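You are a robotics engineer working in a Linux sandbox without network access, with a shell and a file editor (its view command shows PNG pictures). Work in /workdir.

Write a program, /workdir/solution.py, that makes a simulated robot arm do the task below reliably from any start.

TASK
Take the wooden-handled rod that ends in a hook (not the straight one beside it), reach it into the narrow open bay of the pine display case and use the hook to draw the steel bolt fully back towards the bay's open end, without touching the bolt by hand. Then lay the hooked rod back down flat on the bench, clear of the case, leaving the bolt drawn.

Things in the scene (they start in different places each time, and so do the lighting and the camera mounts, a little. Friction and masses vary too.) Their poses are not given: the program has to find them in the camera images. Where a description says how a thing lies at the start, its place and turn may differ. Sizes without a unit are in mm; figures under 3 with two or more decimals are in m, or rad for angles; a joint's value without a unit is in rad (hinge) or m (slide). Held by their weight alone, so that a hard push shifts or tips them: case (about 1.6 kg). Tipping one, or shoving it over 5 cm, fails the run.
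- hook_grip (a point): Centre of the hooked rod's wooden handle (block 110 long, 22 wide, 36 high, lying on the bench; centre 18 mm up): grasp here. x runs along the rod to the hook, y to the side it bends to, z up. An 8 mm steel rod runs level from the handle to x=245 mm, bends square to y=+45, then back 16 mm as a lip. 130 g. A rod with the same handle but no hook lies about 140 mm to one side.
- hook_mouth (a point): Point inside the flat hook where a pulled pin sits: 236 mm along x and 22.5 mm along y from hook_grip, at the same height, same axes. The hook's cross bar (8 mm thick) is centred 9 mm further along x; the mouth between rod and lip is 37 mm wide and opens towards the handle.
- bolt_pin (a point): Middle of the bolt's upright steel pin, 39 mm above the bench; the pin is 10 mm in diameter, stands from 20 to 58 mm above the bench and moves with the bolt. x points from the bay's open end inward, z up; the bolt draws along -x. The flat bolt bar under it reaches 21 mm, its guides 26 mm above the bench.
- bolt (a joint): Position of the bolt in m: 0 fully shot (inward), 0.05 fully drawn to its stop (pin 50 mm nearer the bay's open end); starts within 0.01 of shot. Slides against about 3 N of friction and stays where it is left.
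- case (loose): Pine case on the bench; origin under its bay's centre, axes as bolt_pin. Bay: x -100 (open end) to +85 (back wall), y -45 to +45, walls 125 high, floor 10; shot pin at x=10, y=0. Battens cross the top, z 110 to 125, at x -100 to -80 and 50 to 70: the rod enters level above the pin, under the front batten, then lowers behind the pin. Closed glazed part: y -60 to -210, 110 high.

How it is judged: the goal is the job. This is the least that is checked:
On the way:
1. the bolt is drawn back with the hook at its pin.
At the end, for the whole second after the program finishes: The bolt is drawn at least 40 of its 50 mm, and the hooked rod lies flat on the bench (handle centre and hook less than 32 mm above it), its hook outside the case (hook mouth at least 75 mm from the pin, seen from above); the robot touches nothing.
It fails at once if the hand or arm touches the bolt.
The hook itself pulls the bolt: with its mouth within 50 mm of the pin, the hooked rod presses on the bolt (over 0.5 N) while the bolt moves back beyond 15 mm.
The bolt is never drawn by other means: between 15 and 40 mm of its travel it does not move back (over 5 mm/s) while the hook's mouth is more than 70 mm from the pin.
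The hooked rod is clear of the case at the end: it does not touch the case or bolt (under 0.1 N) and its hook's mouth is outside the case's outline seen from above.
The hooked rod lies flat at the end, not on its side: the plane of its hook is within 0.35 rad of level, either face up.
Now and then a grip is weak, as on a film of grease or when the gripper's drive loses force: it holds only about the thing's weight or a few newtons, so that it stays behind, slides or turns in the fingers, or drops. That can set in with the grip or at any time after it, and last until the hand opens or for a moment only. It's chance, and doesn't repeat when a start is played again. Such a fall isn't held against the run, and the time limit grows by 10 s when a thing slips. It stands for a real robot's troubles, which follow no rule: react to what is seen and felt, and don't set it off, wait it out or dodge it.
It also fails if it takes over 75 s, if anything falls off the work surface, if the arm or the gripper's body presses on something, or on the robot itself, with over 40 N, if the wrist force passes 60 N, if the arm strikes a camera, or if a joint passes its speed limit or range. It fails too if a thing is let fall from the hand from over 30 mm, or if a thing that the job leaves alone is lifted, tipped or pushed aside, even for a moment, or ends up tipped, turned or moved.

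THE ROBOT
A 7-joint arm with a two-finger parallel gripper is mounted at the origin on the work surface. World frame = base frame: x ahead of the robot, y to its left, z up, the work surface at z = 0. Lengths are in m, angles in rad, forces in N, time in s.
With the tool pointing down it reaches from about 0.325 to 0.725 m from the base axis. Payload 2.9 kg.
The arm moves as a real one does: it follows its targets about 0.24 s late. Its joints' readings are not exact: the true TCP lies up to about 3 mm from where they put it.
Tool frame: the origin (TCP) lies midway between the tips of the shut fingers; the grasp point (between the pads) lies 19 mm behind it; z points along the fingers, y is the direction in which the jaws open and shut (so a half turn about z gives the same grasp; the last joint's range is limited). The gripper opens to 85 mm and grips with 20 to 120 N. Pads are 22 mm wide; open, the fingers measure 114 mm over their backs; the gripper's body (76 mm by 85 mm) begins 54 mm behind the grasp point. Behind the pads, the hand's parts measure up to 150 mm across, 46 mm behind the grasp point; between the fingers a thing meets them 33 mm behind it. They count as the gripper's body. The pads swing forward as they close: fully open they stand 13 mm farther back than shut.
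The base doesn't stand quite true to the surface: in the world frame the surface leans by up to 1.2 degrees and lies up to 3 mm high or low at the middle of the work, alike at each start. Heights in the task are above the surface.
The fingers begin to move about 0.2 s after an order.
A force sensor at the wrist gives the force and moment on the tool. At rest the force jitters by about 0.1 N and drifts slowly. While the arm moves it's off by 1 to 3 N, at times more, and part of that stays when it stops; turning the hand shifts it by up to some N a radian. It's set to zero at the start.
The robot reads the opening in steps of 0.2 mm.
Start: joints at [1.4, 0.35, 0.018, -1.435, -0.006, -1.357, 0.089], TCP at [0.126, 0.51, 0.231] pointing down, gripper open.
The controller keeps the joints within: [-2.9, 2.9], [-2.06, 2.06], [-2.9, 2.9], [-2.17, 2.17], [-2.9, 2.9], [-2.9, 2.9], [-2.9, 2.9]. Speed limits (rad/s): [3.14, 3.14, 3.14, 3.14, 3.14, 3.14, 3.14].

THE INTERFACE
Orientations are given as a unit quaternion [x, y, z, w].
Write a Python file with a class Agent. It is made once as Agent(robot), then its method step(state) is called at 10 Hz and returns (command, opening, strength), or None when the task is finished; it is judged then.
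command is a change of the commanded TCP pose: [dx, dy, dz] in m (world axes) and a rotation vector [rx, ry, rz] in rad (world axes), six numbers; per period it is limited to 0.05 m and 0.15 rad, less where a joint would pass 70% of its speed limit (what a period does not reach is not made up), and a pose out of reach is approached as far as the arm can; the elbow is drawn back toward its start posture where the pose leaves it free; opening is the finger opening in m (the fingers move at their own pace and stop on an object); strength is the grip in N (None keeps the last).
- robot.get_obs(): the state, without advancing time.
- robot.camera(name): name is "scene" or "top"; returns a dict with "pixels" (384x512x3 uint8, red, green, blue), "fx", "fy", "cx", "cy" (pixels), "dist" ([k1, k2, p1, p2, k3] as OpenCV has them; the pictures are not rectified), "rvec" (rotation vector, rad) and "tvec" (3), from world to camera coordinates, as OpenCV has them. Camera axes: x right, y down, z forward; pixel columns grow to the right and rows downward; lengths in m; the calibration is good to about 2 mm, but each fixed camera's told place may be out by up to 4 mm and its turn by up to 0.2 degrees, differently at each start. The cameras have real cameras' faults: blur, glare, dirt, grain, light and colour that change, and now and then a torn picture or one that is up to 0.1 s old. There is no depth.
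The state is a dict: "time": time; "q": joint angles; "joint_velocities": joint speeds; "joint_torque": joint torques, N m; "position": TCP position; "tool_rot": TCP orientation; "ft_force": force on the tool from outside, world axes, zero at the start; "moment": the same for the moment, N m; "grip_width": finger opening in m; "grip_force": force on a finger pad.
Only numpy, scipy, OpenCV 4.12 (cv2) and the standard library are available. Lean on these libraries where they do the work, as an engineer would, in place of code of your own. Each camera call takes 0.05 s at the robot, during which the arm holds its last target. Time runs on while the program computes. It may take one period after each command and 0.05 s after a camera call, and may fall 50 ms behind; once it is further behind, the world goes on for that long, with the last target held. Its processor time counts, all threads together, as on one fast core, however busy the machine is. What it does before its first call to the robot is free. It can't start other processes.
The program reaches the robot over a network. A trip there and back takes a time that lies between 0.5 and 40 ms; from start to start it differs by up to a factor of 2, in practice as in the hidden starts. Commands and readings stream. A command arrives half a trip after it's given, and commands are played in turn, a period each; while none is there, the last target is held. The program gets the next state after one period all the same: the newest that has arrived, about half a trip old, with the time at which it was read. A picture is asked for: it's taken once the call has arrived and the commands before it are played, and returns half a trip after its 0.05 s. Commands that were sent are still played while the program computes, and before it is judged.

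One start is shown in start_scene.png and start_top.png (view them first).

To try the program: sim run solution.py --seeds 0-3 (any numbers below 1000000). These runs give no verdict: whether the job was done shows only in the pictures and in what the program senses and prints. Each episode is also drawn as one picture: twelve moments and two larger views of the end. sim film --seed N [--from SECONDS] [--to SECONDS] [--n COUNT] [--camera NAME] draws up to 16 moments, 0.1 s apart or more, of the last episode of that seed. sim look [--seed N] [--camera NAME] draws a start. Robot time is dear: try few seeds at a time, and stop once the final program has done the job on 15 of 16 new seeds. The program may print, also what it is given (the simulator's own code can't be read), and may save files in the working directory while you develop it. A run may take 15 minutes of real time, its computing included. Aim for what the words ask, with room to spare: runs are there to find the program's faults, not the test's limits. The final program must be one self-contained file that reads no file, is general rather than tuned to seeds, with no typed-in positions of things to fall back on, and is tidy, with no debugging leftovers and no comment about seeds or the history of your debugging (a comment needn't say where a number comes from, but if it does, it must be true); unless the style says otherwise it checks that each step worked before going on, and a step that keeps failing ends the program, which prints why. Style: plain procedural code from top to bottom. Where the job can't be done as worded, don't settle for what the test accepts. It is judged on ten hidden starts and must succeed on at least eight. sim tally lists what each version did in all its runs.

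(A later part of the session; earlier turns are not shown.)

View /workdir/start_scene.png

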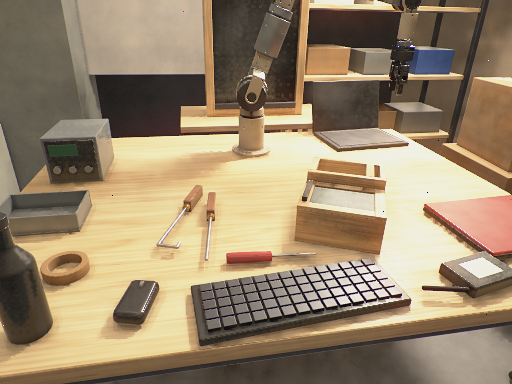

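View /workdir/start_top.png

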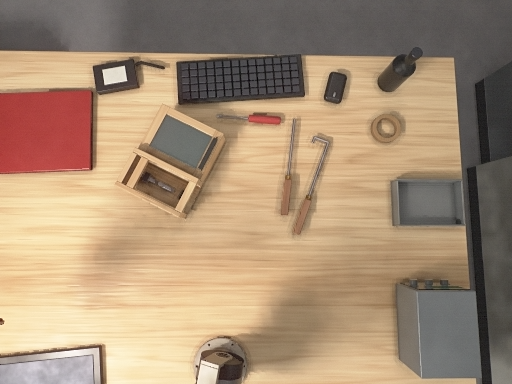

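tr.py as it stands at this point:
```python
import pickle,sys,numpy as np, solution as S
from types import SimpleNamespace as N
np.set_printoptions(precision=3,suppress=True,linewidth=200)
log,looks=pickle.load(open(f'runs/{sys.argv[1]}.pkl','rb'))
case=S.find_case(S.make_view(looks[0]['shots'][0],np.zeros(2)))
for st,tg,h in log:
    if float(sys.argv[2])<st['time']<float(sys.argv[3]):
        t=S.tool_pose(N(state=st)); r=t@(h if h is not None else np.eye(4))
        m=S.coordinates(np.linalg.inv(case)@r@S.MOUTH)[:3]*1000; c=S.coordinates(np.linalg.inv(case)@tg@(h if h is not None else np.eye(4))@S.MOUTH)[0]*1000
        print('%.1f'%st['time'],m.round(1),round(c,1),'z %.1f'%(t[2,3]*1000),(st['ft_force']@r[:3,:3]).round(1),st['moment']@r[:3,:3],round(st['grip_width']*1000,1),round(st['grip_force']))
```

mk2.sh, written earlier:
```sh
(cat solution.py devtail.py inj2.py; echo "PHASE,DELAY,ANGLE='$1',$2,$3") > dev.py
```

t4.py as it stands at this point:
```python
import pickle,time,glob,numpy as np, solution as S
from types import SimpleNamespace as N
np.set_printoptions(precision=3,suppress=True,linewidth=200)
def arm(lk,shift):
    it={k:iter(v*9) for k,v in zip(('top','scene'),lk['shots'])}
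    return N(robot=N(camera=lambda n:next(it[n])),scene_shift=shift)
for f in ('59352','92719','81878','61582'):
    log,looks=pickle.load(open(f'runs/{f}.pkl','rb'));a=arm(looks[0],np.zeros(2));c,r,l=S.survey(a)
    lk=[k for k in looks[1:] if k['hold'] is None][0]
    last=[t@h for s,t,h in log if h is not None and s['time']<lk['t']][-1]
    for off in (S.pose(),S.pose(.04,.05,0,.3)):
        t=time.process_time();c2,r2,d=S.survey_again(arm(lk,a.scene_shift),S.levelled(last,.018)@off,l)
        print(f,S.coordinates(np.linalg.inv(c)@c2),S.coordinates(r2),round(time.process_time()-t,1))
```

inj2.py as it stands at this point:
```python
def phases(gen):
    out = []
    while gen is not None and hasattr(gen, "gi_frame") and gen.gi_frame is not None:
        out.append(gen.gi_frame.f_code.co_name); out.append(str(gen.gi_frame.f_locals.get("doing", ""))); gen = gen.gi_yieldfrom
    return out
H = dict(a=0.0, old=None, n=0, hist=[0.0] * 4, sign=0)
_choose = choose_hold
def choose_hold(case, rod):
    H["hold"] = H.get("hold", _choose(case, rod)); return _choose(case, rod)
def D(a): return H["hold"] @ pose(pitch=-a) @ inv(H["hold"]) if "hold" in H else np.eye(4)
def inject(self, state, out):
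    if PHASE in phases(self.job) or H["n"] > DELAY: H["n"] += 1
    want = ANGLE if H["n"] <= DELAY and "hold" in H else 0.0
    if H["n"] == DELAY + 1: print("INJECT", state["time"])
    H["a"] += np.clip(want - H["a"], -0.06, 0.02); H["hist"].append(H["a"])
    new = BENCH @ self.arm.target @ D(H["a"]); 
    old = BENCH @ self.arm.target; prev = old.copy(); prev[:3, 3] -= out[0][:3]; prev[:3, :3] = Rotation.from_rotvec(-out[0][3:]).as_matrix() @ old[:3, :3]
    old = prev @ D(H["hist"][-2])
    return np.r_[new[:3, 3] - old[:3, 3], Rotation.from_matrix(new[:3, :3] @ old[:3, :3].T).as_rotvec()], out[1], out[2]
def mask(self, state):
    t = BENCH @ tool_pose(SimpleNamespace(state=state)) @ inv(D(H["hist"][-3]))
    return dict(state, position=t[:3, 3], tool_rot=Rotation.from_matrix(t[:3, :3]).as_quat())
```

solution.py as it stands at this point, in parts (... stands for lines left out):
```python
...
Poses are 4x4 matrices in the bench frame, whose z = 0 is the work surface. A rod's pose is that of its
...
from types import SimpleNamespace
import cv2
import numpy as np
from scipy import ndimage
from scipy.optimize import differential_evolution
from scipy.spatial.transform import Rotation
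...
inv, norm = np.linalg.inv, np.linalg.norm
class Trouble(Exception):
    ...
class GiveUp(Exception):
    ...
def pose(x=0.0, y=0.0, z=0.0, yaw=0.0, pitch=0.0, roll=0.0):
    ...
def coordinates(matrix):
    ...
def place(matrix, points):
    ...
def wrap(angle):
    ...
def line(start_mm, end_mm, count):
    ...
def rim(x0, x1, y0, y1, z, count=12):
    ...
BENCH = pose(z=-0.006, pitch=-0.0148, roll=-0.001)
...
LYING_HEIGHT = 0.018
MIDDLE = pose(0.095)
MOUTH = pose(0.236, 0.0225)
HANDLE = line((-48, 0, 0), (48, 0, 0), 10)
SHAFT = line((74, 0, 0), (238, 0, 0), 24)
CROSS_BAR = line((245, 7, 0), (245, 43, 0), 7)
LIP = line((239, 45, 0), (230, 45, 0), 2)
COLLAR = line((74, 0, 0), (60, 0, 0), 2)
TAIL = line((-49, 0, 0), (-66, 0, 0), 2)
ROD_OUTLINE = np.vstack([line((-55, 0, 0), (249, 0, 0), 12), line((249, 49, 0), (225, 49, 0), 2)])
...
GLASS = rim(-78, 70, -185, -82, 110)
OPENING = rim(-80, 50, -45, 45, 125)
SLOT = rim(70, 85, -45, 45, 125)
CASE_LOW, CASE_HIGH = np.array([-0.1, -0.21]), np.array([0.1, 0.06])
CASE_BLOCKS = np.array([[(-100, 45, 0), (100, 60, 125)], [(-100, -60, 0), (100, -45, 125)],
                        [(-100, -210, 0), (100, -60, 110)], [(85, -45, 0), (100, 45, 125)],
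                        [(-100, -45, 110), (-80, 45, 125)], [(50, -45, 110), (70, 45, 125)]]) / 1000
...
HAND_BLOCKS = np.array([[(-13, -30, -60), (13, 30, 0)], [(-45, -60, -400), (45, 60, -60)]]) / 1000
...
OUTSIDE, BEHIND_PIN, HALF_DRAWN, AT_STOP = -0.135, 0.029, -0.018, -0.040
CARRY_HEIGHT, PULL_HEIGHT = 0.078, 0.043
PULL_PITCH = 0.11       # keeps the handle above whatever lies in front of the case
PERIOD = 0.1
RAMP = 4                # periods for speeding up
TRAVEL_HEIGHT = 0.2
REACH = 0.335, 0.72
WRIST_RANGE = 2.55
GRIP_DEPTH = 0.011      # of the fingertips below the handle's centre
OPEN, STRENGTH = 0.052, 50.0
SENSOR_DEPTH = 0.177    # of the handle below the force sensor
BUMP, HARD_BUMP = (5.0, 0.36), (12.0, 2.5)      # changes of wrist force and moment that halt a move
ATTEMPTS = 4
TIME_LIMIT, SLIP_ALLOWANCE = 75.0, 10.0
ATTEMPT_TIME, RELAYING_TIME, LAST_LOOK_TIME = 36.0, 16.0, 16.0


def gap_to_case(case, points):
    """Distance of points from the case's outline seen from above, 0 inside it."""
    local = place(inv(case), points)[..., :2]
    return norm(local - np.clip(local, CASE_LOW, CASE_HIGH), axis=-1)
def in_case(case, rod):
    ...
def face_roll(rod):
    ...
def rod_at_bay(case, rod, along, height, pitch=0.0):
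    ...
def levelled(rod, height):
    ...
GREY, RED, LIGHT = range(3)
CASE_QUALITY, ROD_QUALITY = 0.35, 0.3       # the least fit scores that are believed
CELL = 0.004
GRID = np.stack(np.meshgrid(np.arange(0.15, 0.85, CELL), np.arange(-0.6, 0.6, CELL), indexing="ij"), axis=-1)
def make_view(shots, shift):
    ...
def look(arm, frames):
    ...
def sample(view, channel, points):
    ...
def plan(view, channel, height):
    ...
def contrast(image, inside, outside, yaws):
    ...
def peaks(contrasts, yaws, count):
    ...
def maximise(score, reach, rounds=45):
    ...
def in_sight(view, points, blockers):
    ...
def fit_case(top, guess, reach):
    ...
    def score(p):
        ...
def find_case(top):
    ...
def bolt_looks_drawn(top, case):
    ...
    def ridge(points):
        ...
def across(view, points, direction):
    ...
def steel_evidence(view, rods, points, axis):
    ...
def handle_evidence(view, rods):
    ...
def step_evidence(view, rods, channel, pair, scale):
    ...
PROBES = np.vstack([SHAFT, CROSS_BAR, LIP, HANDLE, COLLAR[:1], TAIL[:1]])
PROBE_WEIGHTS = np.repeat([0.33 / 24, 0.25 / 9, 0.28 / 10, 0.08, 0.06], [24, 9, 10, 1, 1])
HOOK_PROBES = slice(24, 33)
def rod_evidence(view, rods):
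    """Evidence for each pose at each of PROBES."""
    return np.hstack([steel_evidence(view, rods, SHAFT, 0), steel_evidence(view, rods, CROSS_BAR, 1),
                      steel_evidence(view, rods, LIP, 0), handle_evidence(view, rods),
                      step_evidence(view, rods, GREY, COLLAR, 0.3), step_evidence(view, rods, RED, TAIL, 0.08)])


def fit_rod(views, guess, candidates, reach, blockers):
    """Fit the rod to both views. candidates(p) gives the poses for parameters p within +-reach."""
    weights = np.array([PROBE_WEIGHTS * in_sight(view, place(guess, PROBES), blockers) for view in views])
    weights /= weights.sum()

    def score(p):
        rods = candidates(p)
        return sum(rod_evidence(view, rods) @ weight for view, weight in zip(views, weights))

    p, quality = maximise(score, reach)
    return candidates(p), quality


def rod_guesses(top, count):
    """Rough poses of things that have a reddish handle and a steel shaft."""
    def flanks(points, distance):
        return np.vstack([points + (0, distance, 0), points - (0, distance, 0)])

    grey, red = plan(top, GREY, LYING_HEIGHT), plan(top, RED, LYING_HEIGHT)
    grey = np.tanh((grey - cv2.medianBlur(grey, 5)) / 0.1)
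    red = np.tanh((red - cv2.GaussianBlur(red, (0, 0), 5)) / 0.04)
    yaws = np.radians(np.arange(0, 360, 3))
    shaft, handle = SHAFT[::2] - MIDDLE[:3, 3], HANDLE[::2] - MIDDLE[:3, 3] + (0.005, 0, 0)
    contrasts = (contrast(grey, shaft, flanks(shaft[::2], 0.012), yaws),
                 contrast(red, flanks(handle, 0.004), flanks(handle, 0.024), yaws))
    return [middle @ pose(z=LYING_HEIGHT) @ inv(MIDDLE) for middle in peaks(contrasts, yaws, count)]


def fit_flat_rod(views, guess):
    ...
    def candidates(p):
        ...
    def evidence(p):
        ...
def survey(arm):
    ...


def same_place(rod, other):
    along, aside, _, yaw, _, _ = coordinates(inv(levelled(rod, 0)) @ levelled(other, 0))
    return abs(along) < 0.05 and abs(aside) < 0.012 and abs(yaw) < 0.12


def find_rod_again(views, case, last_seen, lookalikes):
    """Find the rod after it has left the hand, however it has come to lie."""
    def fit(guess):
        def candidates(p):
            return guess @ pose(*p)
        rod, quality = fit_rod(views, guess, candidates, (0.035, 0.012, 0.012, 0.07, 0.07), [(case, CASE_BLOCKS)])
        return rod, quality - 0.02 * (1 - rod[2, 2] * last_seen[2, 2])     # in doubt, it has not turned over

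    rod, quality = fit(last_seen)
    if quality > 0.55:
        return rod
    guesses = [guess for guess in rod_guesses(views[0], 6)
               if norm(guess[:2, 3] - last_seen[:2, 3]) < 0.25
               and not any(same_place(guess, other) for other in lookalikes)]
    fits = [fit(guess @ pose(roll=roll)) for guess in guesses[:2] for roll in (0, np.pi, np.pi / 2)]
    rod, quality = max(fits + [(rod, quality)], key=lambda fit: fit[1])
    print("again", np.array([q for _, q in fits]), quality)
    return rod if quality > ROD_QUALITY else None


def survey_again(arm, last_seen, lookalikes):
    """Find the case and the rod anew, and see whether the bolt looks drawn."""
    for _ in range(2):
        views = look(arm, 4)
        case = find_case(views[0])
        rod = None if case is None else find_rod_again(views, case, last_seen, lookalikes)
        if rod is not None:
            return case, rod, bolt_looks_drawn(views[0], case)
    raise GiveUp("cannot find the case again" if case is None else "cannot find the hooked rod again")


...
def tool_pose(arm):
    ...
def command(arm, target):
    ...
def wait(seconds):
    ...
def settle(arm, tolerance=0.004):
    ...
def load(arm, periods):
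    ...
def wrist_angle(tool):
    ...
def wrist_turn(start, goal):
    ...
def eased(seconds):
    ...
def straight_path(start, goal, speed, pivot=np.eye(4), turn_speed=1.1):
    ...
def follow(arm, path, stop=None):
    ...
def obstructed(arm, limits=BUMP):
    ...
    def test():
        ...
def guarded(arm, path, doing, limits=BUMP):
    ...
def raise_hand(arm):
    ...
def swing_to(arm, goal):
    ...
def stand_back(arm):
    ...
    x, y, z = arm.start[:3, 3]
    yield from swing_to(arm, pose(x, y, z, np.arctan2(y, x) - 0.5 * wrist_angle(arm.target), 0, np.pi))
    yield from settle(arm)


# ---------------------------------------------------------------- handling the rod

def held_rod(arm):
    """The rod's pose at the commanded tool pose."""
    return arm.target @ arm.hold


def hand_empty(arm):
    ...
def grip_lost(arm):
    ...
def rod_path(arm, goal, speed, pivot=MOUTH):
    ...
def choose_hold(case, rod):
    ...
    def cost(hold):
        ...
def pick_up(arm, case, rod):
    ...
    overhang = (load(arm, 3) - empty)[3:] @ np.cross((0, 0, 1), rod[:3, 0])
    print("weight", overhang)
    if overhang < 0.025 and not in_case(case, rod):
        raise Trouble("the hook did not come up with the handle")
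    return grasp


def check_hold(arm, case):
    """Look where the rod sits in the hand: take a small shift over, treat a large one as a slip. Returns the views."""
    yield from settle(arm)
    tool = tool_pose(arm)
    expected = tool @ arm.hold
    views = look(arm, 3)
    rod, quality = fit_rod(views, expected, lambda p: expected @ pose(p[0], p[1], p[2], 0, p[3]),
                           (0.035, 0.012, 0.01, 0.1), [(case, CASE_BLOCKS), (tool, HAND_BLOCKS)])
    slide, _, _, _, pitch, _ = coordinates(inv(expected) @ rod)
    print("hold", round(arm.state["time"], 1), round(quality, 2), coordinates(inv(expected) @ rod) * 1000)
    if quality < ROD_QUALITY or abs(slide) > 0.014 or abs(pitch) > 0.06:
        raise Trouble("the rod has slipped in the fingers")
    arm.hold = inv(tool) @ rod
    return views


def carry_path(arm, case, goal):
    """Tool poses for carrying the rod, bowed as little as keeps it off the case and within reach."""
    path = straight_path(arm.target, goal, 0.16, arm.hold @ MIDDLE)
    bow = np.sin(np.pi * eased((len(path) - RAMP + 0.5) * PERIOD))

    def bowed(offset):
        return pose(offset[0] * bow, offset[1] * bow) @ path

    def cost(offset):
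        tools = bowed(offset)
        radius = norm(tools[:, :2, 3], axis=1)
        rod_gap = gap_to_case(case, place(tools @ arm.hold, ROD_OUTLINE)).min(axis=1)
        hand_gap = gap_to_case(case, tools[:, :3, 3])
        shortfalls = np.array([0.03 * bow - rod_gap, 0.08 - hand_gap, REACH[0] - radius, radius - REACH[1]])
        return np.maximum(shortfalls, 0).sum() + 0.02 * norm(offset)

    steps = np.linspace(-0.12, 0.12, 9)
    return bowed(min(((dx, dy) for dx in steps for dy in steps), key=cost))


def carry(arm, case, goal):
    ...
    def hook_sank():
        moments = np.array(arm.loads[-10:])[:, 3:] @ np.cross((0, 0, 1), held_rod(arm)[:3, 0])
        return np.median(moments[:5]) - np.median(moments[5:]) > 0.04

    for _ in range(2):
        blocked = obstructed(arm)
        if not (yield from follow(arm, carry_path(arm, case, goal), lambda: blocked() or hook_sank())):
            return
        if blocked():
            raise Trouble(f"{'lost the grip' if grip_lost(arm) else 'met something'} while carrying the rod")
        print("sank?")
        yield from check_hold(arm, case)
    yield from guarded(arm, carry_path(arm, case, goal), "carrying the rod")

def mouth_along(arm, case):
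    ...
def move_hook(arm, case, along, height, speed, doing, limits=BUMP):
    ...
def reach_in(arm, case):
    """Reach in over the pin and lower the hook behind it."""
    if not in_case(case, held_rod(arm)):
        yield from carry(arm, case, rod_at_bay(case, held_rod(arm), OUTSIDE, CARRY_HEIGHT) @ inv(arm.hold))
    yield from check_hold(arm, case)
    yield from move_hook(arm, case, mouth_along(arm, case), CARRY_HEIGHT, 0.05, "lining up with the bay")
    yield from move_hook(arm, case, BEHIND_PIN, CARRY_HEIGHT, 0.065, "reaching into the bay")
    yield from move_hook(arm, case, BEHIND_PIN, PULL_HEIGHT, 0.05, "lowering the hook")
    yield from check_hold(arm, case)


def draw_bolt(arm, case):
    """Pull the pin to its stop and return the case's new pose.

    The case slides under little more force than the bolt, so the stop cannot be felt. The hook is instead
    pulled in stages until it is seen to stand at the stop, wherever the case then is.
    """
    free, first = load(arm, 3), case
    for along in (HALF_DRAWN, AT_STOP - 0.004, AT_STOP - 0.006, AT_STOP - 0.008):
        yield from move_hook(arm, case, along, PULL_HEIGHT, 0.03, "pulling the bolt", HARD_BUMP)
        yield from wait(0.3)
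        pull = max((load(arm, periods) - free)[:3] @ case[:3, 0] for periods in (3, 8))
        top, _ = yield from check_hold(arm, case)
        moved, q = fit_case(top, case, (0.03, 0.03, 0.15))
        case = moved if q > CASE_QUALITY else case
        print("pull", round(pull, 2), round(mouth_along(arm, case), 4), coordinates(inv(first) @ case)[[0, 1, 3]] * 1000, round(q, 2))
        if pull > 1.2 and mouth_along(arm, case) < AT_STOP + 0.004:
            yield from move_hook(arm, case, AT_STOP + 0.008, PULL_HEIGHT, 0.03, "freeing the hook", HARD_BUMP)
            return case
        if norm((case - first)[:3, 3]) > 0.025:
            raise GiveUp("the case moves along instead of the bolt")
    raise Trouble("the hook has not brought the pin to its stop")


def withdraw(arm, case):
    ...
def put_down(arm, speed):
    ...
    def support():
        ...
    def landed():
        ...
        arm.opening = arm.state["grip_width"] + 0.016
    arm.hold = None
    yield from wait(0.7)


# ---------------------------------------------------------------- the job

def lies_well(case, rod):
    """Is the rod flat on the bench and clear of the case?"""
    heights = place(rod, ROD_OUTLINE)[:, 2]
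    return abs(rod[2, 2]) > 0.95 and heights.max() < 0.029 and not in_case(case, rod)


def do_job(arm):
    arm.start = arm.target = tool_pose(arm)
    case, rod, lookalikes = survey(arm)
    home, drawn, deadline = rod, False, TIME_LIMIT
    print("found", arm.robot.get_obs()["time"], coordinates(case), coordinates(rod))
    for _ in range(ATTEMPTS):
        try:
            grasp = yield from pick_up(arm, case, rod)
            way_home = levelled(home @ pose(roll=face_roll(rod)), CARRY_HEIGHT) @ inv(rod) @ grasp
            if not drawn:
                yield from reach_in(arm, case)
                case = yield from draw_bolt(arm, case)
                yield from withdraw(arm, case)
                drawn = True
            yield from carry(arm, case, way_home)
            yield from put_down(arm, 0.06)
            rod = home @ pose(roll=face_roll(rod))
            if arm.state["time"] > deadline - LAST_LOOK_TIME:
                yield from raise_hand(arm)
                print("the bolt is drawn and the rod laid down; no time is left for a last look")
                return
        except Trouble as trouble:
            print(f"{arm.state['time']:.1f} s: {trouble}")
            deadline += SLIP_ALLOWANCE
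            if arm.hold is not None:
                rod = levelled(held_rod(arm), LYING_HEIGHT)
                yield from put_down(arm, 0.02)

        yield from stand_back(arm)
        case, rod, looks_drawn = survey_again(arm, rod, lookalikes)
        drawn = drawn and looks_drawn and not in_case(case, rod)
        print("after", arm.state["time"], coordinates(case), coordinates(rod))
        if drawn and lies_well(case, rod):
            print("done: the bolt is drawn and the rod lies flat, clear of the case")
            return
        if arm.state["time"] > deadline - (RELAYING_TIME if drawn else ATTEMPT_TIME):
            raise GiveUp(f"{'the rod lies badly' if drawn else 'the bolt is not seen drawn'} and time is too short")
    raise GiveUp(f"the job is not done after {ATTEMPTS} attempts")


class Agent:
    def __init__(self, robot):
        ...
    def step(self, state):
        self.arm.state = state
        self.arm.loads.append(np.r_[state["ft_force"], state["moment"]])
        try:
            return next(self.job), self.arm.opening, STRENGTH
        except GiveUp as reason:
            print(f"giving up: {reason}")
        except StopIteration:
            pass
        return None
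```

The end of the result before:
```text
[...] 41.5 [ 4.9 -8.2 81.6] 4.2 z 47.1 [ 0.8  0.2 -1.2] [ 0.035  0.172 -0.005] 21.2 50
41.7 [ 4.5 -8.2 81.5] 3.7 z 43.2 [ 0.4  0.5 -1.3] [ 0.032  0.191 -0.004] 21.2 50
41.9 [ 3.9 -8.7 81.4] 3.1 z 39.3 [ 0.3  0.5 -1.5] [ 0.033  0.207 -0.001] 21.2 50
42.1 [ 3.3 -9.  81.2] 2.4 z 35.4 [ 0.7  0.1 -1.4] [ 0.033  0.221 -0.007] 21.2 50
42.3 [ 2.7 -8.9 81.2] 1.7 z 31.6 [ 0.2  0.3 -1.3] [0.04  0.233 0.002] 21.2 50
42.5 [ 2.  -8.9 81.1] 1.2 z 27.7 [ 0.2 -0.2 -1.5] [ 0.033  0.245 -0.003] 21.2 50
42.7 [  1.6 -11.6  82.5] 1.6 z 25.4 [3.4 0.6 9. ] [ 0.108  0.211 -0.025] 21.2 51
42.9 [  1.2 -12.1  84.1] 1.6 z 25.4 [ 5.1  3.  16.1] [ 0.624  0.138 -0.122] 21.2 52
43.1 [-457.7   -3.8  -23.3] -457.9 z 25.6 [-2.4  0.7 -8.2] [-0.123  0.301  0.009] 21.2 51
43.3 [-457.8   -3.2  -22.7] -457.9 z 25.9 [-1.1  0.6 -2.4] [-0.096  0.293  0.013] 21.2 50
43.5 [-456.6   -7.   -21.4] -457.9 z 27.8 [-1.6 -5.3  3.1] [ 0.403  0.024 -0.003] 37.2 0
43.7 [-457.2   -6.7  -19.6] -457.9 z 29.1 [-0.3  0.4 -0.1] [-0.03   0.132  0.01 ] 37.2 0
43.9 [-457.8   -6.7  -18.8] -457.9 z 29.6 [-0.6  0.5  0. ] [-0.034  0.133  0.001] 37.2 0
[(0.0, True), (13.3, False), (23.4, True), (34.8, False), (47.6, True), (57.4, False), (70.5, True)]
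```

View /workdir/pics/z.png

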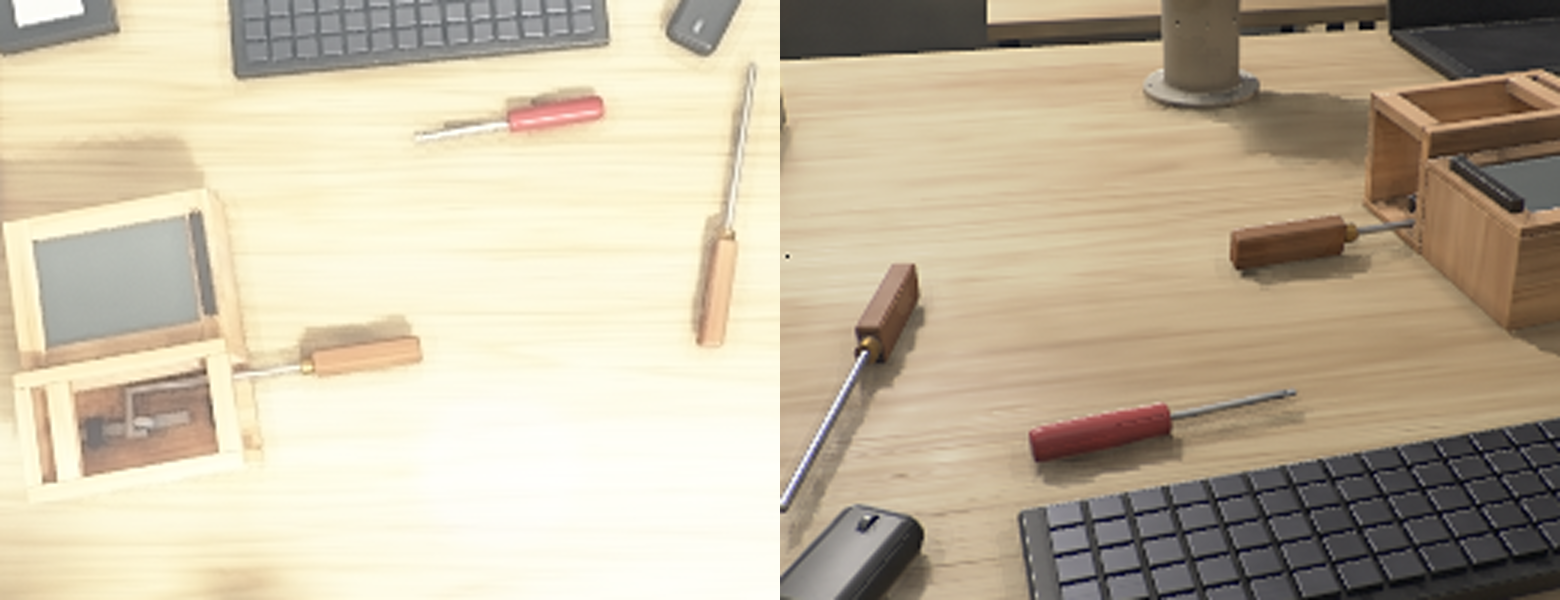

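```bash
cd /workdir; cp solution.py solution_dbg_old.py; python3 - <<'E'
import re
s=open('solution.py').read()
def sub(a,b,new):
    global s
    i=s.index(a); j=s.index(b,i); s=s[:i]+new+s[j:]
def rep(a,b):
    global s
    assert a in s,a; s=s.replace(a,b)
sub('def fit_rod','def rod_guesses','''def fit_rod(views, guess, reach, blockers):
    """Fit the rod to both views, within +-reach of the guess in x, y, z, yaw and pitch.

    Returns its pose, the mean evidence over what is in sight, and the share of the rod that is in sight.
    """
    weights = np.array([PROBE_WEIGHTS * in_sight(view, place(guess, PROBES), blockers) for view in views]) / 2

    def score(p):
        rods = guess @ pose(*p)
        return sum(rod_evidence(view, rods) @ weight for view, weight in zip(views, weights))

    p, total = maximise(score, reach)
    return guess @ pose(*p), total / max(weights.sum(), 0.1), weights.sum()


''')
sub('def find_rod_again','def survey_again','''def find_rod_again(views, case, last_seen, lookalikes):
    """Find the rod after it has left the hand, however it has come to lie."""
    def fit(guess):
        return fit_rod(views, guess, (0.035, 0.012, 0.012, 0.07, 0.07), [(case, CASE_BLOCKS)])

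    def merit(rod, quality, share):
        """All the evidence there is for a pose; in doubt, the rod has not turned over."""
        return quality * share + 0.02 * rod[2, 2] * last_seen[2, 2]

    rod, quality, share = fit(last_seen)
    if quality > 0.55:
        return rod
    guesses = [guess for guess in rod_guesses(views[0], 6)
               if norm(guess[:2, 3] - last_seen[:2, 3]) < 0.25
               and not any(same_place(guess, other) for other in lookalikes)]
    fits = [fit(guess @ pose(roll=roll)) for guess in guesses[:2] for roll in (0, np.pi, np.pi / 2)]
    rod, quality, _ = max(fits + [(rod, quality, share)], key=lambda found: merit(*found))
    return rod if quality > ROD_QUALITY else None


''')
sub('def check_hold','def carry_path','''def check_hold(arm, case, most_pitch=0.06):
    """Look where the rod sits in the hand and take it over, unless it has slipped too far. Returns the views."""
    yield from settle(arm)
    tool = tool_pose(arm)
    expected = tool @ arm.hold
    views = look(arm, 3)
    rod, quality, _ = fit_rod(views, expected, (0.035, 0.012, 0.01, 0.002, most_pitch + 0.04),
                              [(case, CASE_BLOCKS), (tool, HAND_BLOCKS)])
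    slide, _, _, _, pitch, _ = coordinates(inv(expected) @ rod)
    if quality < ROD_QUALITY or abs(slide) > 0.016 or abs(pitch) > most_pitch:
        raise Trouble("the rod has slipped in the fingers")
    arm.hold = inv(tool) @ rod
    return views


''')
rep('''    yield from check_hold(arm, case)
    yield from move_hook(arm, case, mouth_along(arm, case), CARRY_HEIGHT, 0.05, "lining up with the bay")
''','''    yield from check_hold(arm, case, 0.14)
    yield from move_hook(arm, case, mouth_along(arm, case), CARRY_HEIGHT, 0.05, "lining up with the bay")
''')
s=re.sub(r'\n *print\("(ridge|weight|sank\?|pull|found|after)".*','',s)
rep('''        moved, q = fit_case(top, case, (0.03, 0.03, 0.15))
        case = moved if q > CASE_QUALITY else case
''','''        moved, quality = fit_case(top, case, (0.03, 0.03, 0.15))
        case = moved if quality > CASE_QUALITY else case
        shoved = norm((case - first)[:3, 3])
''')
rep('''< AT_STOP + 0.004:
''','''< AT_STOP + 0.004:
            report(arm, f"pulled the pin to x = {1000 * mouth_along(arm, case):.0f} mm with {pull:.1f} N; "
                        f"the case gave {1000 * shoved:.0f} mm")
''')
rep('if norm((case - first)[:3, 3]) > 0.025','if shoved > 0.025')
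rep('''def held_rod(arm):''','''def report(arm, message):
    print(f"{arm.state['time']:.1f} s: {message}")


def held_rod(arm):''')
rep('''print(f"{arm.state['time']:.1f} s: {trouble}")''','report(arm, trouble)')
rep('print("the bolt is drawn and the rod laid','report(arm, "the bolt is drawn and the rod laid')
rep('print("done:','report(arm, "done:');rep('print(f"giving up: {reason}")','report(self.arm, f"giving up: {reason}")')
rep('''                yield from withdraw(arm, case)
                drawn = True
            yield from carry(arm, case, way_home)
''','''                drawn = True
                yield from withdraw(arm, case)
            yield from carry(arm, case, levelled(tool_at_home @ arm.hold, CARRY_HEIGHT) @ inv(arm.hold))
''')
rep('''            way_home = levelled(home @ pose(roll=face_roll(rod)), CARRY_HEIGHT) @ inv(rod) @ grasp
''','''            home = home @ pose(roll=face_roll(rod) - face_roll(home))
            tool_at_home = home @ inv(rod) @ grasp
''')
rep('            rod = home @ pose(roll=face_roll(rod))\n','            rod = home\n')
sub('def lies_well','def do_job','''def lies_well(case, rod, home):
    """Is the rod flat on the bench and clear of the case? Away from its own place it might lie on something."""
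    flat = abs(rod[2, 2]) > 0.95 and place(rod, ROD_OUTLINE)[:, 2].max() < (0.03 if same_place(rod, home) else 0.024)
    from_pin = norm((rod @ MOUTH - case @ pose(AT_STOP))[:2, 3])
    return flat and from_pin > 0.1 and not in_case(case, rod)


''')
rep('lies_well(case, rod):\n            report','lies_well(case, rod, home):\n            report')
rep('36.0, 16.0, 16.0','36.0, 16.0, 19.0')
open('solution.py','w').write(s)
E
sed -i "s/for f in ('59352',/for f in ('59352','59352b',/; s/lk=\[k for k in looks\[1:\] if k\['hold'\] is None\]\[0\]/lk=[k for k in looks[1:] if k['hold'] is None][len(f)-5]/; s/{f}.pkl/{f[:5]}.pkl/" t4.py; python3 t4.py; awk 'length>120' solution.py
sed -i 's/H\["hold"\] = H.get("hold", _choose(case, rod)); return/H["hold"] = H.get("hold", _choose(case, rod)); return/' inj2.py
sh mk2.sh "reaching into the bay" 17 0.17; sim run dev.py --seeds 15
```

```text
59352 [-0.     0.     0.    -0.001  0.     0.   ] [ 0.492 -0.145  0.017  1.756  0.006  0.   ] 0.4
59352 [-0.     0.     0.    -0.001  0.     0.   ] [ 0.491 -0.145  0.017  1.753  0.005  0.   ] 1.0
59352b [-0.    -0.     0.    -0.002  0.     0.   ] [ 0.473  0.002  0.017  1.711 -0.005  0.   ] 0.8
59352b [-0.    -0.     0.    -0.002  0.     0.   ] [ 0.473  0.002  0.017  1.711 -0.003 -0.   ] 1.1
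92719 [ 0.    -0.     0.    -0.002  0.     0.   ] [ 0.498 -0.087  0.012  1.789 -0.041  1.57 ] 0.9
92719 [ 0.    -0.     0.    -0.002  0.     0.   ] [ 0.498 -0.087  0.012  1.789 -0.041  1.57 ] 0.8
81878 [ 0.     0.     0.    -0.002  0.     0.   ] [ 0.487 -0.259  0.016  0.987 -0.     0.   ] 0.8
81878 [ 0.     0.     0.    -0.002  0.     0.   ] [ 0.487 -0.259  0.016  0.987 -0.     0.   ] 0.8
61582 [-0.    -0.     0.     0.002  0.     0.   ] [ 0.431 -0.221  0.021  1.31  -0.016  0.   ] 0.4
61582 [-0.    -0.     0.     0.002  0.     0.   ] [ 0.432 -0.221  0.021  1.312 -0.014  0.   ] 1.0
seed 15: ran (78.44 s, 0.67 s of it while the program computed)
  peaks (forces smoothed over 0.04 s; joint_speed as a share of its limit): {'wrist_N': 12.71, 'joint_speed': 0.28}
  printed:
    INJECT 18.3667
    19.5 s: met something while reaching into the bay
    38.2 s: lost the grip while lifting the rod
    63.6 s: pulled the pin to x = -39 mm with 3.8 N; the case gave 4 mm
    77.1 s: the bolt is drawn and the rod laid down; no time is left for a last look
    log 68242 77.1167
seed 15 drawn, picture: /workdir/pics/film_34_15.png
1 run
```

```bash
cd /workdir; python3 tr.py 68242 18.3 25.5 | awk 'NR%2'; python3 tr.py 68242 36.8 42;  python3 tr.py 68242 51 56.5 | awk 'NR%2'
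```

View /workdir/pics/film_34_15.png

```text
18.4 [-57.5   0.6 118.1] -31.7 z 68.1 [-1.2  0.1 -1. ] [ 0.     0.228 -0.023] 21.2 51
18.6 [-47.   -0.5 114.8] -18.9 z 67.8 [-1.1  0.2 -1.6] [-0.039  0.151 -0.026] 21.2 51
18.8 [-30.3   0.1  96.4] -6.1 z 67.2 [-1.6  0.1 -1.9] [-0.029  0.174 -0.03 ] 21.2 51
19.0 [-12.1   2.   83.5] 6.6 z 67.5 [-1.6  1.  -1.5] [ 0.008  0.115 -0.027] 21.2 51
19.2 [-8.5  1.2 79.1] 19.4 z 68.0 [-4.2  0.4 -1.3] [0.046 0.554 0.012] 21.2 51
19.4 [ 2.2  0.9 77.4] 2.2 z 68.5 [-4.7  0.7 -1.4] [0.039 0.901 0.053] 21.2 51
19.6 [18.6  1.2 78.6] 2.2 z 67.8 [-2.3  0.4 -1.8] [-0.059  0.539 -0.038] 21.2 51
19.8 [16.8  2.6 79.2] 2.2 z 67.8 [-0.2  0.5 -1.1] [-0.01   0.021 -0.012] 21.2 51
20.0 [ 4.5  0.6 78.2] 2.2 z 68.3 [-0.5  0.  -0.8] [-0.014  0.058 -0.021] 21.2 51
20.2 [ 2.2  0.8 78. ] 2.2 z 68.5 [-0.7  0.1 -1. ] [-0.019  0.039 -0.021] 21.2 51
20.4 [ 1.7  1.  77.8] 2.2 z 68.5 [-0.7  0.2 -1.2] [-0.018  0.064 -0.024] 21.2 51
20.6 [ 1.8  0.4 77. ] 2.2 z 67.9 [-1.   0.6 -1. ] [ 0.019  0.045 -0.025] 21.2 51
20.8 [ 2.3  1.1 72.1] 2.2 z 62.9 [-0.9  0.4 -1.4] [ 0.005  0.048 -0.021] 21.2 51
21.0 [ 2.3  1.6 67. ] 2.2 z 57.9 [-0.9  0.3 -1.5] [-0.015  0.051 -0.034] 21.2 51
21.2 [ 2.3  1.7 63.3] 2.3 z 54.2 [-1.9  0.5  2.5] [ 0.067 -0.746 -0.014] 21.2 52
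21.4 [ 2.5  1.5 62.8] 2.3 z 53.5 [-1.7  0.4  1.9] [ 0.056 -0.509 -0.017] 21.2 52
21.6 [ 3.   1.7 63.6] 2.2 z 53.1 [-1.  -0.1  0.8] [ 0.004 -0.331 -0.045] 21.2 51
21.8 [ 3.1  2.8 65.4] 2.1 z 52.2 [-0.8  0.5 -1.4] [ 0.001  0.079 -0.023] 21.2 51
22.0 [ 2.8  2.  66.8] 1.9 z 50.1 [-0.8  0.3 -1.5] [-0.006  0.095 -0.02 ] 21.2 51
22.2 [ 2.6  2.3 66.1] 1.7 z 45.5 [-1.3  0.4 -1.5] [-0.005  0.103 -0.028] 21.2 51
22.4 [ 2.5  2.4 65.7] 1.4 z 41.3 [-1.   0.2 -0.7] [-0.     0.127 -0.02 ] 21.2 51
22.6 [ 2.3  2.4 65.6] 1.0 z 37.4 [-1.3 -0.2 -0.9] [-0.004  0.146 -0.024] 21.2 51
22.8 [ 2.   2.5 65.5] 0.6 z 33.6 [-0.7  0.4 -1.4] [-0.008  0.157 -0.025] 21.2 51
23.0 [ 1.5  2.2 65.3] 0.1 z 29.7 [-1.1 -0.5 -1.1] [-0.044  0.183 -0.029] 21.2 51
23.2 [ 1.2  2.8 65.2] -0.2 z 25.8 [-1.   0.1 -1.5] [-0.007  0.187 -0.022] 21.2 51
23.4 [ 0.7  3.2 65.1] -0.3 z 22.4 [-0.8  0.5 -1.7] [-0.006  0.201 -0.027] 21.2 51
23.6 [ 0.5  3.4 65. ] -0.5 z 20.4 [-1.   0.2 -1.3] [-0.004  0.211 -0.026] 21.2 51
23.8 [ 0.4  3.6 65. ] -0.9 z 19.2 [-1.2  0.4 -1.2] [-0.003  0.205 -0.022] 21.2 51
24.0 [ 0.1  2.9 65.3] -1.2 z 18.1 [-0.7  0.3 -1.2] [-0.018  0.213 -0.026] 21.2 51
24.2 [-0.3  2.5 65.4] -1.5 z 16.4 [-1.   0.  -1.2] [-0.013  0.226 -0.017] 21.2 51
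24.4 [-0.6  2.4 65.4] -1.9 z 14.5 [-0.8  0.6 -1.1] [-0.01   0.24  -0.033] 21.2 51
24.6 [-1.   2.4 65.4] -2.3 z 12.5 [-0.8  0.3 -1.2] [-0.005  0.243 -0.022] 21.2 51
24.8 [-1.4  2.4 65.4] -2.7 z 10.6 [-1.   0.3 -1.6] [-0.009  0.25  -0.025] 21.2 51
25.0 [-1.7  2.3 65.4] -3.1 z 8.7 [-0.1  0.8  1.4] [ 0.084  0.222 -0.028] 21.2 52
25.2 [-2.   1.9 67.1] -1.9 z 8.5 [ 2.9  4.5 12.8] [ 0.714  0.16  -0.204] 21.2 53
25.4 [-2.   1.9 67.2] -1.9 z 8.4 [ 2.5  3.3 11.7] [ 0.509  0.344 -0.178] 21.2 53
36.9 [-468.     2.     4.8] -468.1 z 10.8 [ 1.   0.4 -0.3] [0.004 0.012 0.018] 52.1 0
37.0 [-468.1    1.9    3.7] -468.1 z 9.7 [ 0.9  0.4 -0.4] [0.    0.003 0.026] 52.1 0
37.1 [-468.1    1.9    3.1] -468.1 z 9.1 [ 0.7  0.4 -0.5] [-0.002  0.007  0.025] 52.1 0
37.2 [-468.1    1.9    2.8] -468.1 z 8.8 [ 0.7  0.3 -0.5] [-0.     0.008  0.018] 52.1 0
37.3 [-468.1    1.9    2.6] -468.1 z 8.5 [ 0.7  0.4 -0.4] [-0.005 -0.     0.022] 52.1 0
37.4 [-468.1    2.     2.3] -468.1 z 8.3 [ 0.8  0.3 -0.5] [-0.003  0.004  0.021] 52.1 0
37.5 [-468.1    2.1    2.1] -468.1 z 8.1 [ 0.8  0.2 -0.5] [-0.008  0.006  0.019] 52.1 0
37.6 [-468.1    2.2    1.9] -468.1 z 7.9 [ 0.8  0.  -0.3] [0.001 0.004 0.024] 42.4 0
37.7 [-468.1    2.3    1.7] -468.1 z 7.7 [ 0.9  0.2 -0.4] [0.    0.002 0.018] 27.5 0
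37.8 [ 3.4  2.8 24.7] 3.5 z 7.8 [-0.3  0.3  6.4] [-0.022 -0.088 -0.052] 21.2 51
37.9 [ 3.4  2.8 24.7] 3.5 z 7.8 [-0.2  0.4  6.9] [ 0.041 -0.089 -0.047] 21.2 51
38.0 [ 3.4  2.8 24.4] 3.5 z 7.5 [-1.  -0.1  1.8] [-0.023  0.002 -0.057] 21.8 15
38.1 [ 3.5  2.8 24.9] 3.5 z 8.2 [-0.9  0.2 -0.4] [-0.02  -0.    -0.033] 21.9 7
38.2 [ 3.   3.5 28.6] 3.5 z 12.2 [-0.9  0.1  0.4] [-0.021 -0.001 -0.026] 21.9 6
38.3 [ 2.9  3.6 30.3] 3.5 z 14.2 [-1.4  0.3  1. ] [ 0.022  0.048 -0.037] 21.9 6
38.4 [ 3.6  3.6 30.4] 3.5 z 14.0 [-1.4  0.7  0.7] [ 0.048  0.041 -0.025] 21.9 6
38.5 [ 3.7  3.2 30.4] 3.5 z 13.9 [-0.8  0.6  1.2] [ 0.101  0.009 -0.015] 21.9 6
38.6 [ 3.9  2.3 29.4] 3.5 z 12.8 [-0.6  1.   0.9] [ 0.129  0.011 -0.021] 21.9 7
38.7 [ 3.7  2.1 27.9] 3.5 z 11.4 [-1.   0.5  1.2] [-0.025 -0.004 -0.02 ] 21.9 7
38.8 [ 3.6  2.1 26.8] 3.5 z 10.3 [-0.9  0.   1. ] [-0.033 -0.006 -0.015] 21.9 8
38.9 [ 3.3  2.1 25.8] 3.5 z 9.6 [-0.2  0.1  1. ] [-0.032 -0.061 -0.024] 21.9 8
39.0 [ 2.8  2.2 24.7] 3.5 z 9.2 [-1.  -0.2  1.1] [-0.086  0.    -0.012] 21.9 8
39.1 [ 3.5  2.5 23.5] 3.5 z 8.8 [-1.1  0.2  1.1] [-0.032  0.081 -0.025] 21.9 8
39.2 [ 4.   2.6 22.1] 3.5 z 8.7 [-0.9 -0.2  0.6] [-0.078  0.03  -0.017] 21.9 7
39.3 [ 4.   2.7 21. ] 3.5 z 8.6 [-0.7 -0.4  0.7] [-0.08   0.005 -0.015] 21.9 7
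39.4 [ 4.   2.7 20.3] 3.5 z 8.5 [-0.6 -0.2  1.1] [-0.09  -0.023 -0.02 ] 21.9 7
39.5 [ 3.9  2.7 19.6] 3.5 z 8.2 [-0.8 -0.2  1.2] [-0.097 -0.033 -0.015] 21.9 7
39.6 [ 3.7  2.7 18.8] 3.5 z 7.7 [-0.4 -0.4  0.9] [-0.1   -0.039 -0.011] 21.9 7
39.7 [ 3.5  2.7 17.9] 3.5 z 7.0 [-0.7  0.   1.1] [-0.104 -0.029 -0.018] 21.9 7
39.8 [ 3.3  2.7 17. ] 3.5 z 6.2 [-0.7 -0.2  1.2] [-0.1   -0.032 -0.018] 21.9 7
39.9 [ 3.1  2.7 16.1] 3.5 z 5.4 [-0.8 -0.1  1.3] [-0.112 -0.024 -0.02 ] 21.9 7
40.0 [ 3.2  2.7 15.1] 3.5 z 4.5 [-0.8 -0.3  0.9] [-0.09   0.01  -0.025] 21.9 7
40.1 [ 3.5  2.7 14.3] 3.5 z 3.5 [-0.9 -0.1  1. ] [-0.068 -0.004 -0.024] 21.9 7
40.2 [ 3.6  2.7 13.4] 3.5 z 2.5 [-0.8  0.1  1. ] [-0.056 -0.016 -0.028] 21.9 7
40.3 [ 3.6  2.7 12.5] 3.5 z 1.6 [-0.8  0.1  1.1] [-0.032 -0.017 -0.026] 21.9 7
40.4 [-468.5    2.3    0.9] -468.5 z 0.8 [ 1.1  0.1 -0.9] [ 0.018 -0.025  0.033] 21.9 7
40.5 [-468.5    2.3    0.3] -468.5 z 0.3 [ 1.   0.2 -0.9] [ 0.008 -0.024  0.031] 21.9 7
40.6 [-468.5    2.3   -0.1] -468.5 z -0.1 [ 1.   0.3 -1. ] [-0.009 -0.019  0.028] 21.9 7
40.7 [-468.5    2.3   -0.3] -468.5 z -0.3 [ 0.9  0.3 -0.3] [-0.009 -0.016  0.02 ] 31.4 0
40.8 [-468.5    2.2   -0.4] -468.5 z -0.4 [ 1.   0.3 -0.3] [-0.001 -0.02   0.023] 37.9 0
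40.9 [-468.5    2.2   -0.5] -468.5 z -0.5 [ 1.   0.2 -0.5] [-0.006 -0.023  0.016] 37.9 0
41.0 [-468.5    2.2   -0.5] -468.5 z -0.5 [ 0.9  0.3 -0.4] [-0.001 -0.018  0.025] 37.9 0
41.1 [-468.5    2.2   -0.6] -468.5 z -0.6 [ 1.   0.2 -0.3] [-0.007 -0.013  0.019] 37.9 0
41.2 [-468.5    2.2   -0.6] -468.5 z -0.6 [ 1.   0.3 -0.4] [-0.002 -0.02   0.017] 37.9 0
41.3 [-468.5    2.2   -0.6] -468.5 z -0.6 [ 1.  -0.7 -0. ] [ 0.056 -0.015  0.022] 37.9 0
41.4 [-468.4    5.3    2.4] -468.5 z 2.3 [ 0.7 -0.5  0.5] [ 0.011 -0.018  0.023] 37.9 0
41.5 [-468.4    7.    13.8] -468.5 z 13.6 [ 0.5 -0.1  0.1] [-0.024 -0.007  0.021] 37.9 0
41.6 [-468.3    5.6   32.1] -468.5 z 32.0 [ 0.1  0.6 -0.7] [ 0.006 -0.006  0.018] 37.9 0
41.7 [-468.3    4.8   55. ] -468.5 z 55.0 [-0.2 -0.   0.6] [ 0.013 -0.026  0.025] 37.9 0
41.8 [-468.4    4.2   81. ] -468.5 z 81.0 [ 2.3 -0.2 -0.3] [ 0.004 -0.018  0.013] 37.9 0
41.9 [-468.6    3.8  108.5] -468.5 z 108.4 [ 1.1  0.5 -1.2] [ 0.006 -0.015  0.025] 37.9 0
51.1 [-466.6    4.3   11.2] -466.6 z 19.0 [1.1 0.6 0.2] [-0.008  0.006  0.026] 52.1 0
51.3 [-466.6    4.2    6.1] -466.6 z 14.0 [ 0.9  0.  -0.2] [-0.006  0.006  0.017] 52.1 0
51.5 [-466.6    4.2    3.3] -466.6 z 11.1 [ 0.6  0.3 -0.4] [-0.004  0.004  0.021] 52.1 0
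51.7 [-466.6    4.2    2.4] -466.6 z 10.3 [ 0.7  0.4 -0.2] [-0.007  0.005  0.022] 52.1 0
51.9 [-466.6    4.3    1.9] -466.6 z 9.7 [ 0.8  0.2 -0.3] [-0.011  0.011  0.021] 52.1 0
52.1 [-466.6    4.5    1.4] -466.6 z 9.2 [ 0.9  0.3 -0.3] [-0.004  0.009  0.016] 42.4 0
52.3 [ 4.6  3.  27.7] 4.8 z 9.0 [-0.2  0.2  6.3] [-0.004 -0.103 -0.007] 21.2 52
52.5 [ 4.6  3.  27.7] 4.8 z 9.1 [-0.6  0.2  2.6] [-0.005 -0.041 -0.013] 21.2 52
52.7 [ 4.   3.5 31.9] 4.9 z 14.1 [-0.9  0.1 -1.5] [ 0.001  0.093 -0.018] 21.2 51
52.9 [ 5.6  5.7 44.9] 4.9 z 28.3 [-1.   0.9 -1.6] [ 0.026  0.063 -0.011] 21.2 51
53.1 [ 5.4  3.3 61.8] 4.9 z 47.9 [-1.3  0.4 -0.9] [-0.004  0.071 -0.024] 21.2 51
53.3 [ 5.2  2.6 74. ] 4.9 z 62.0 [-1.   0.2 -1.6] [ 0.004  0.064 -0.021] 21.2 51
53.5 [ 4.6  2.4 78.8] 4.9 z 67.7 [-0.9  0.4 -1.4] [ 0.008  0.055 -0.018] 21.2 51
53.7 [ 4.   2.4 79.8] 4.9 z 69.2 [-1.1  0.3 -1.6] [ 0.014  0.079 -0.017] 21.2 51
53.9 [ 5.4  2.5 80.3] 4.9 z 69.5 [-0.8  0.3 -1.4] [ 0.013  0.057 -0.017] 21.2 51
54.1 [ 5.   2.  80.6] 4.9 z 69.8 [-1.   0.4 -1.3] [ 0.012  0.06  -0.02 ] 21.2 51
54.3 [ 4.7  1.6 80.8] 4.9 z 70.0 [-0.8  0.4 -1.4] [-0.004  0.06  -0.021] 21.2 51
55.0 [ 3.5  2.1 77.8] 3.4 z 70.1 [-0.7  0.1 -1.3] [ 0.011  0.054 -0.021] 21.2 51
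55.1 [ 3.7  3.9 77.5] 3.3 z 69.6 [-0.8  0.3 -1.4] [ 0.016  0.049 -0.017] 21.2 51
55.4 [ 2.6  2.4 78.7] 4.8 z 69.9 [-0.5 -0.4 -1.2] [ 0.001  0.067 -0.019] 21.2 51
55.5 [ 3.1  1.4 80. ] 12.6 z 70.1 [-1.3  0.3 -1.1] [ 0.025  0.09  -0.017] 21.2 51
55.8 [ 6.8  0.5 80.3] 25.0 z 70.1 [-1.2  0.2 -1.3] [ 0.016  0.072 -0.014] 21.2 51
56.0 [14.9 -1.2 80.6] 37.5 z 70.1 [-1.6 -0.3 -1.3] [ 0.014  0.089 -0.023] 21.2 51
56.1 [28.  -2.3 80.8] 48.3 z 69.9 [-1.   0.1 -1.6] [ 0.001  0.071 -0.017] 21.2 51
56.4 [39.8 -2.9 80.4] 53.0 z 69.8 [-0.6  0.1 -1.3] [ 0.004  0.065 -0.017] 21.2 51
```

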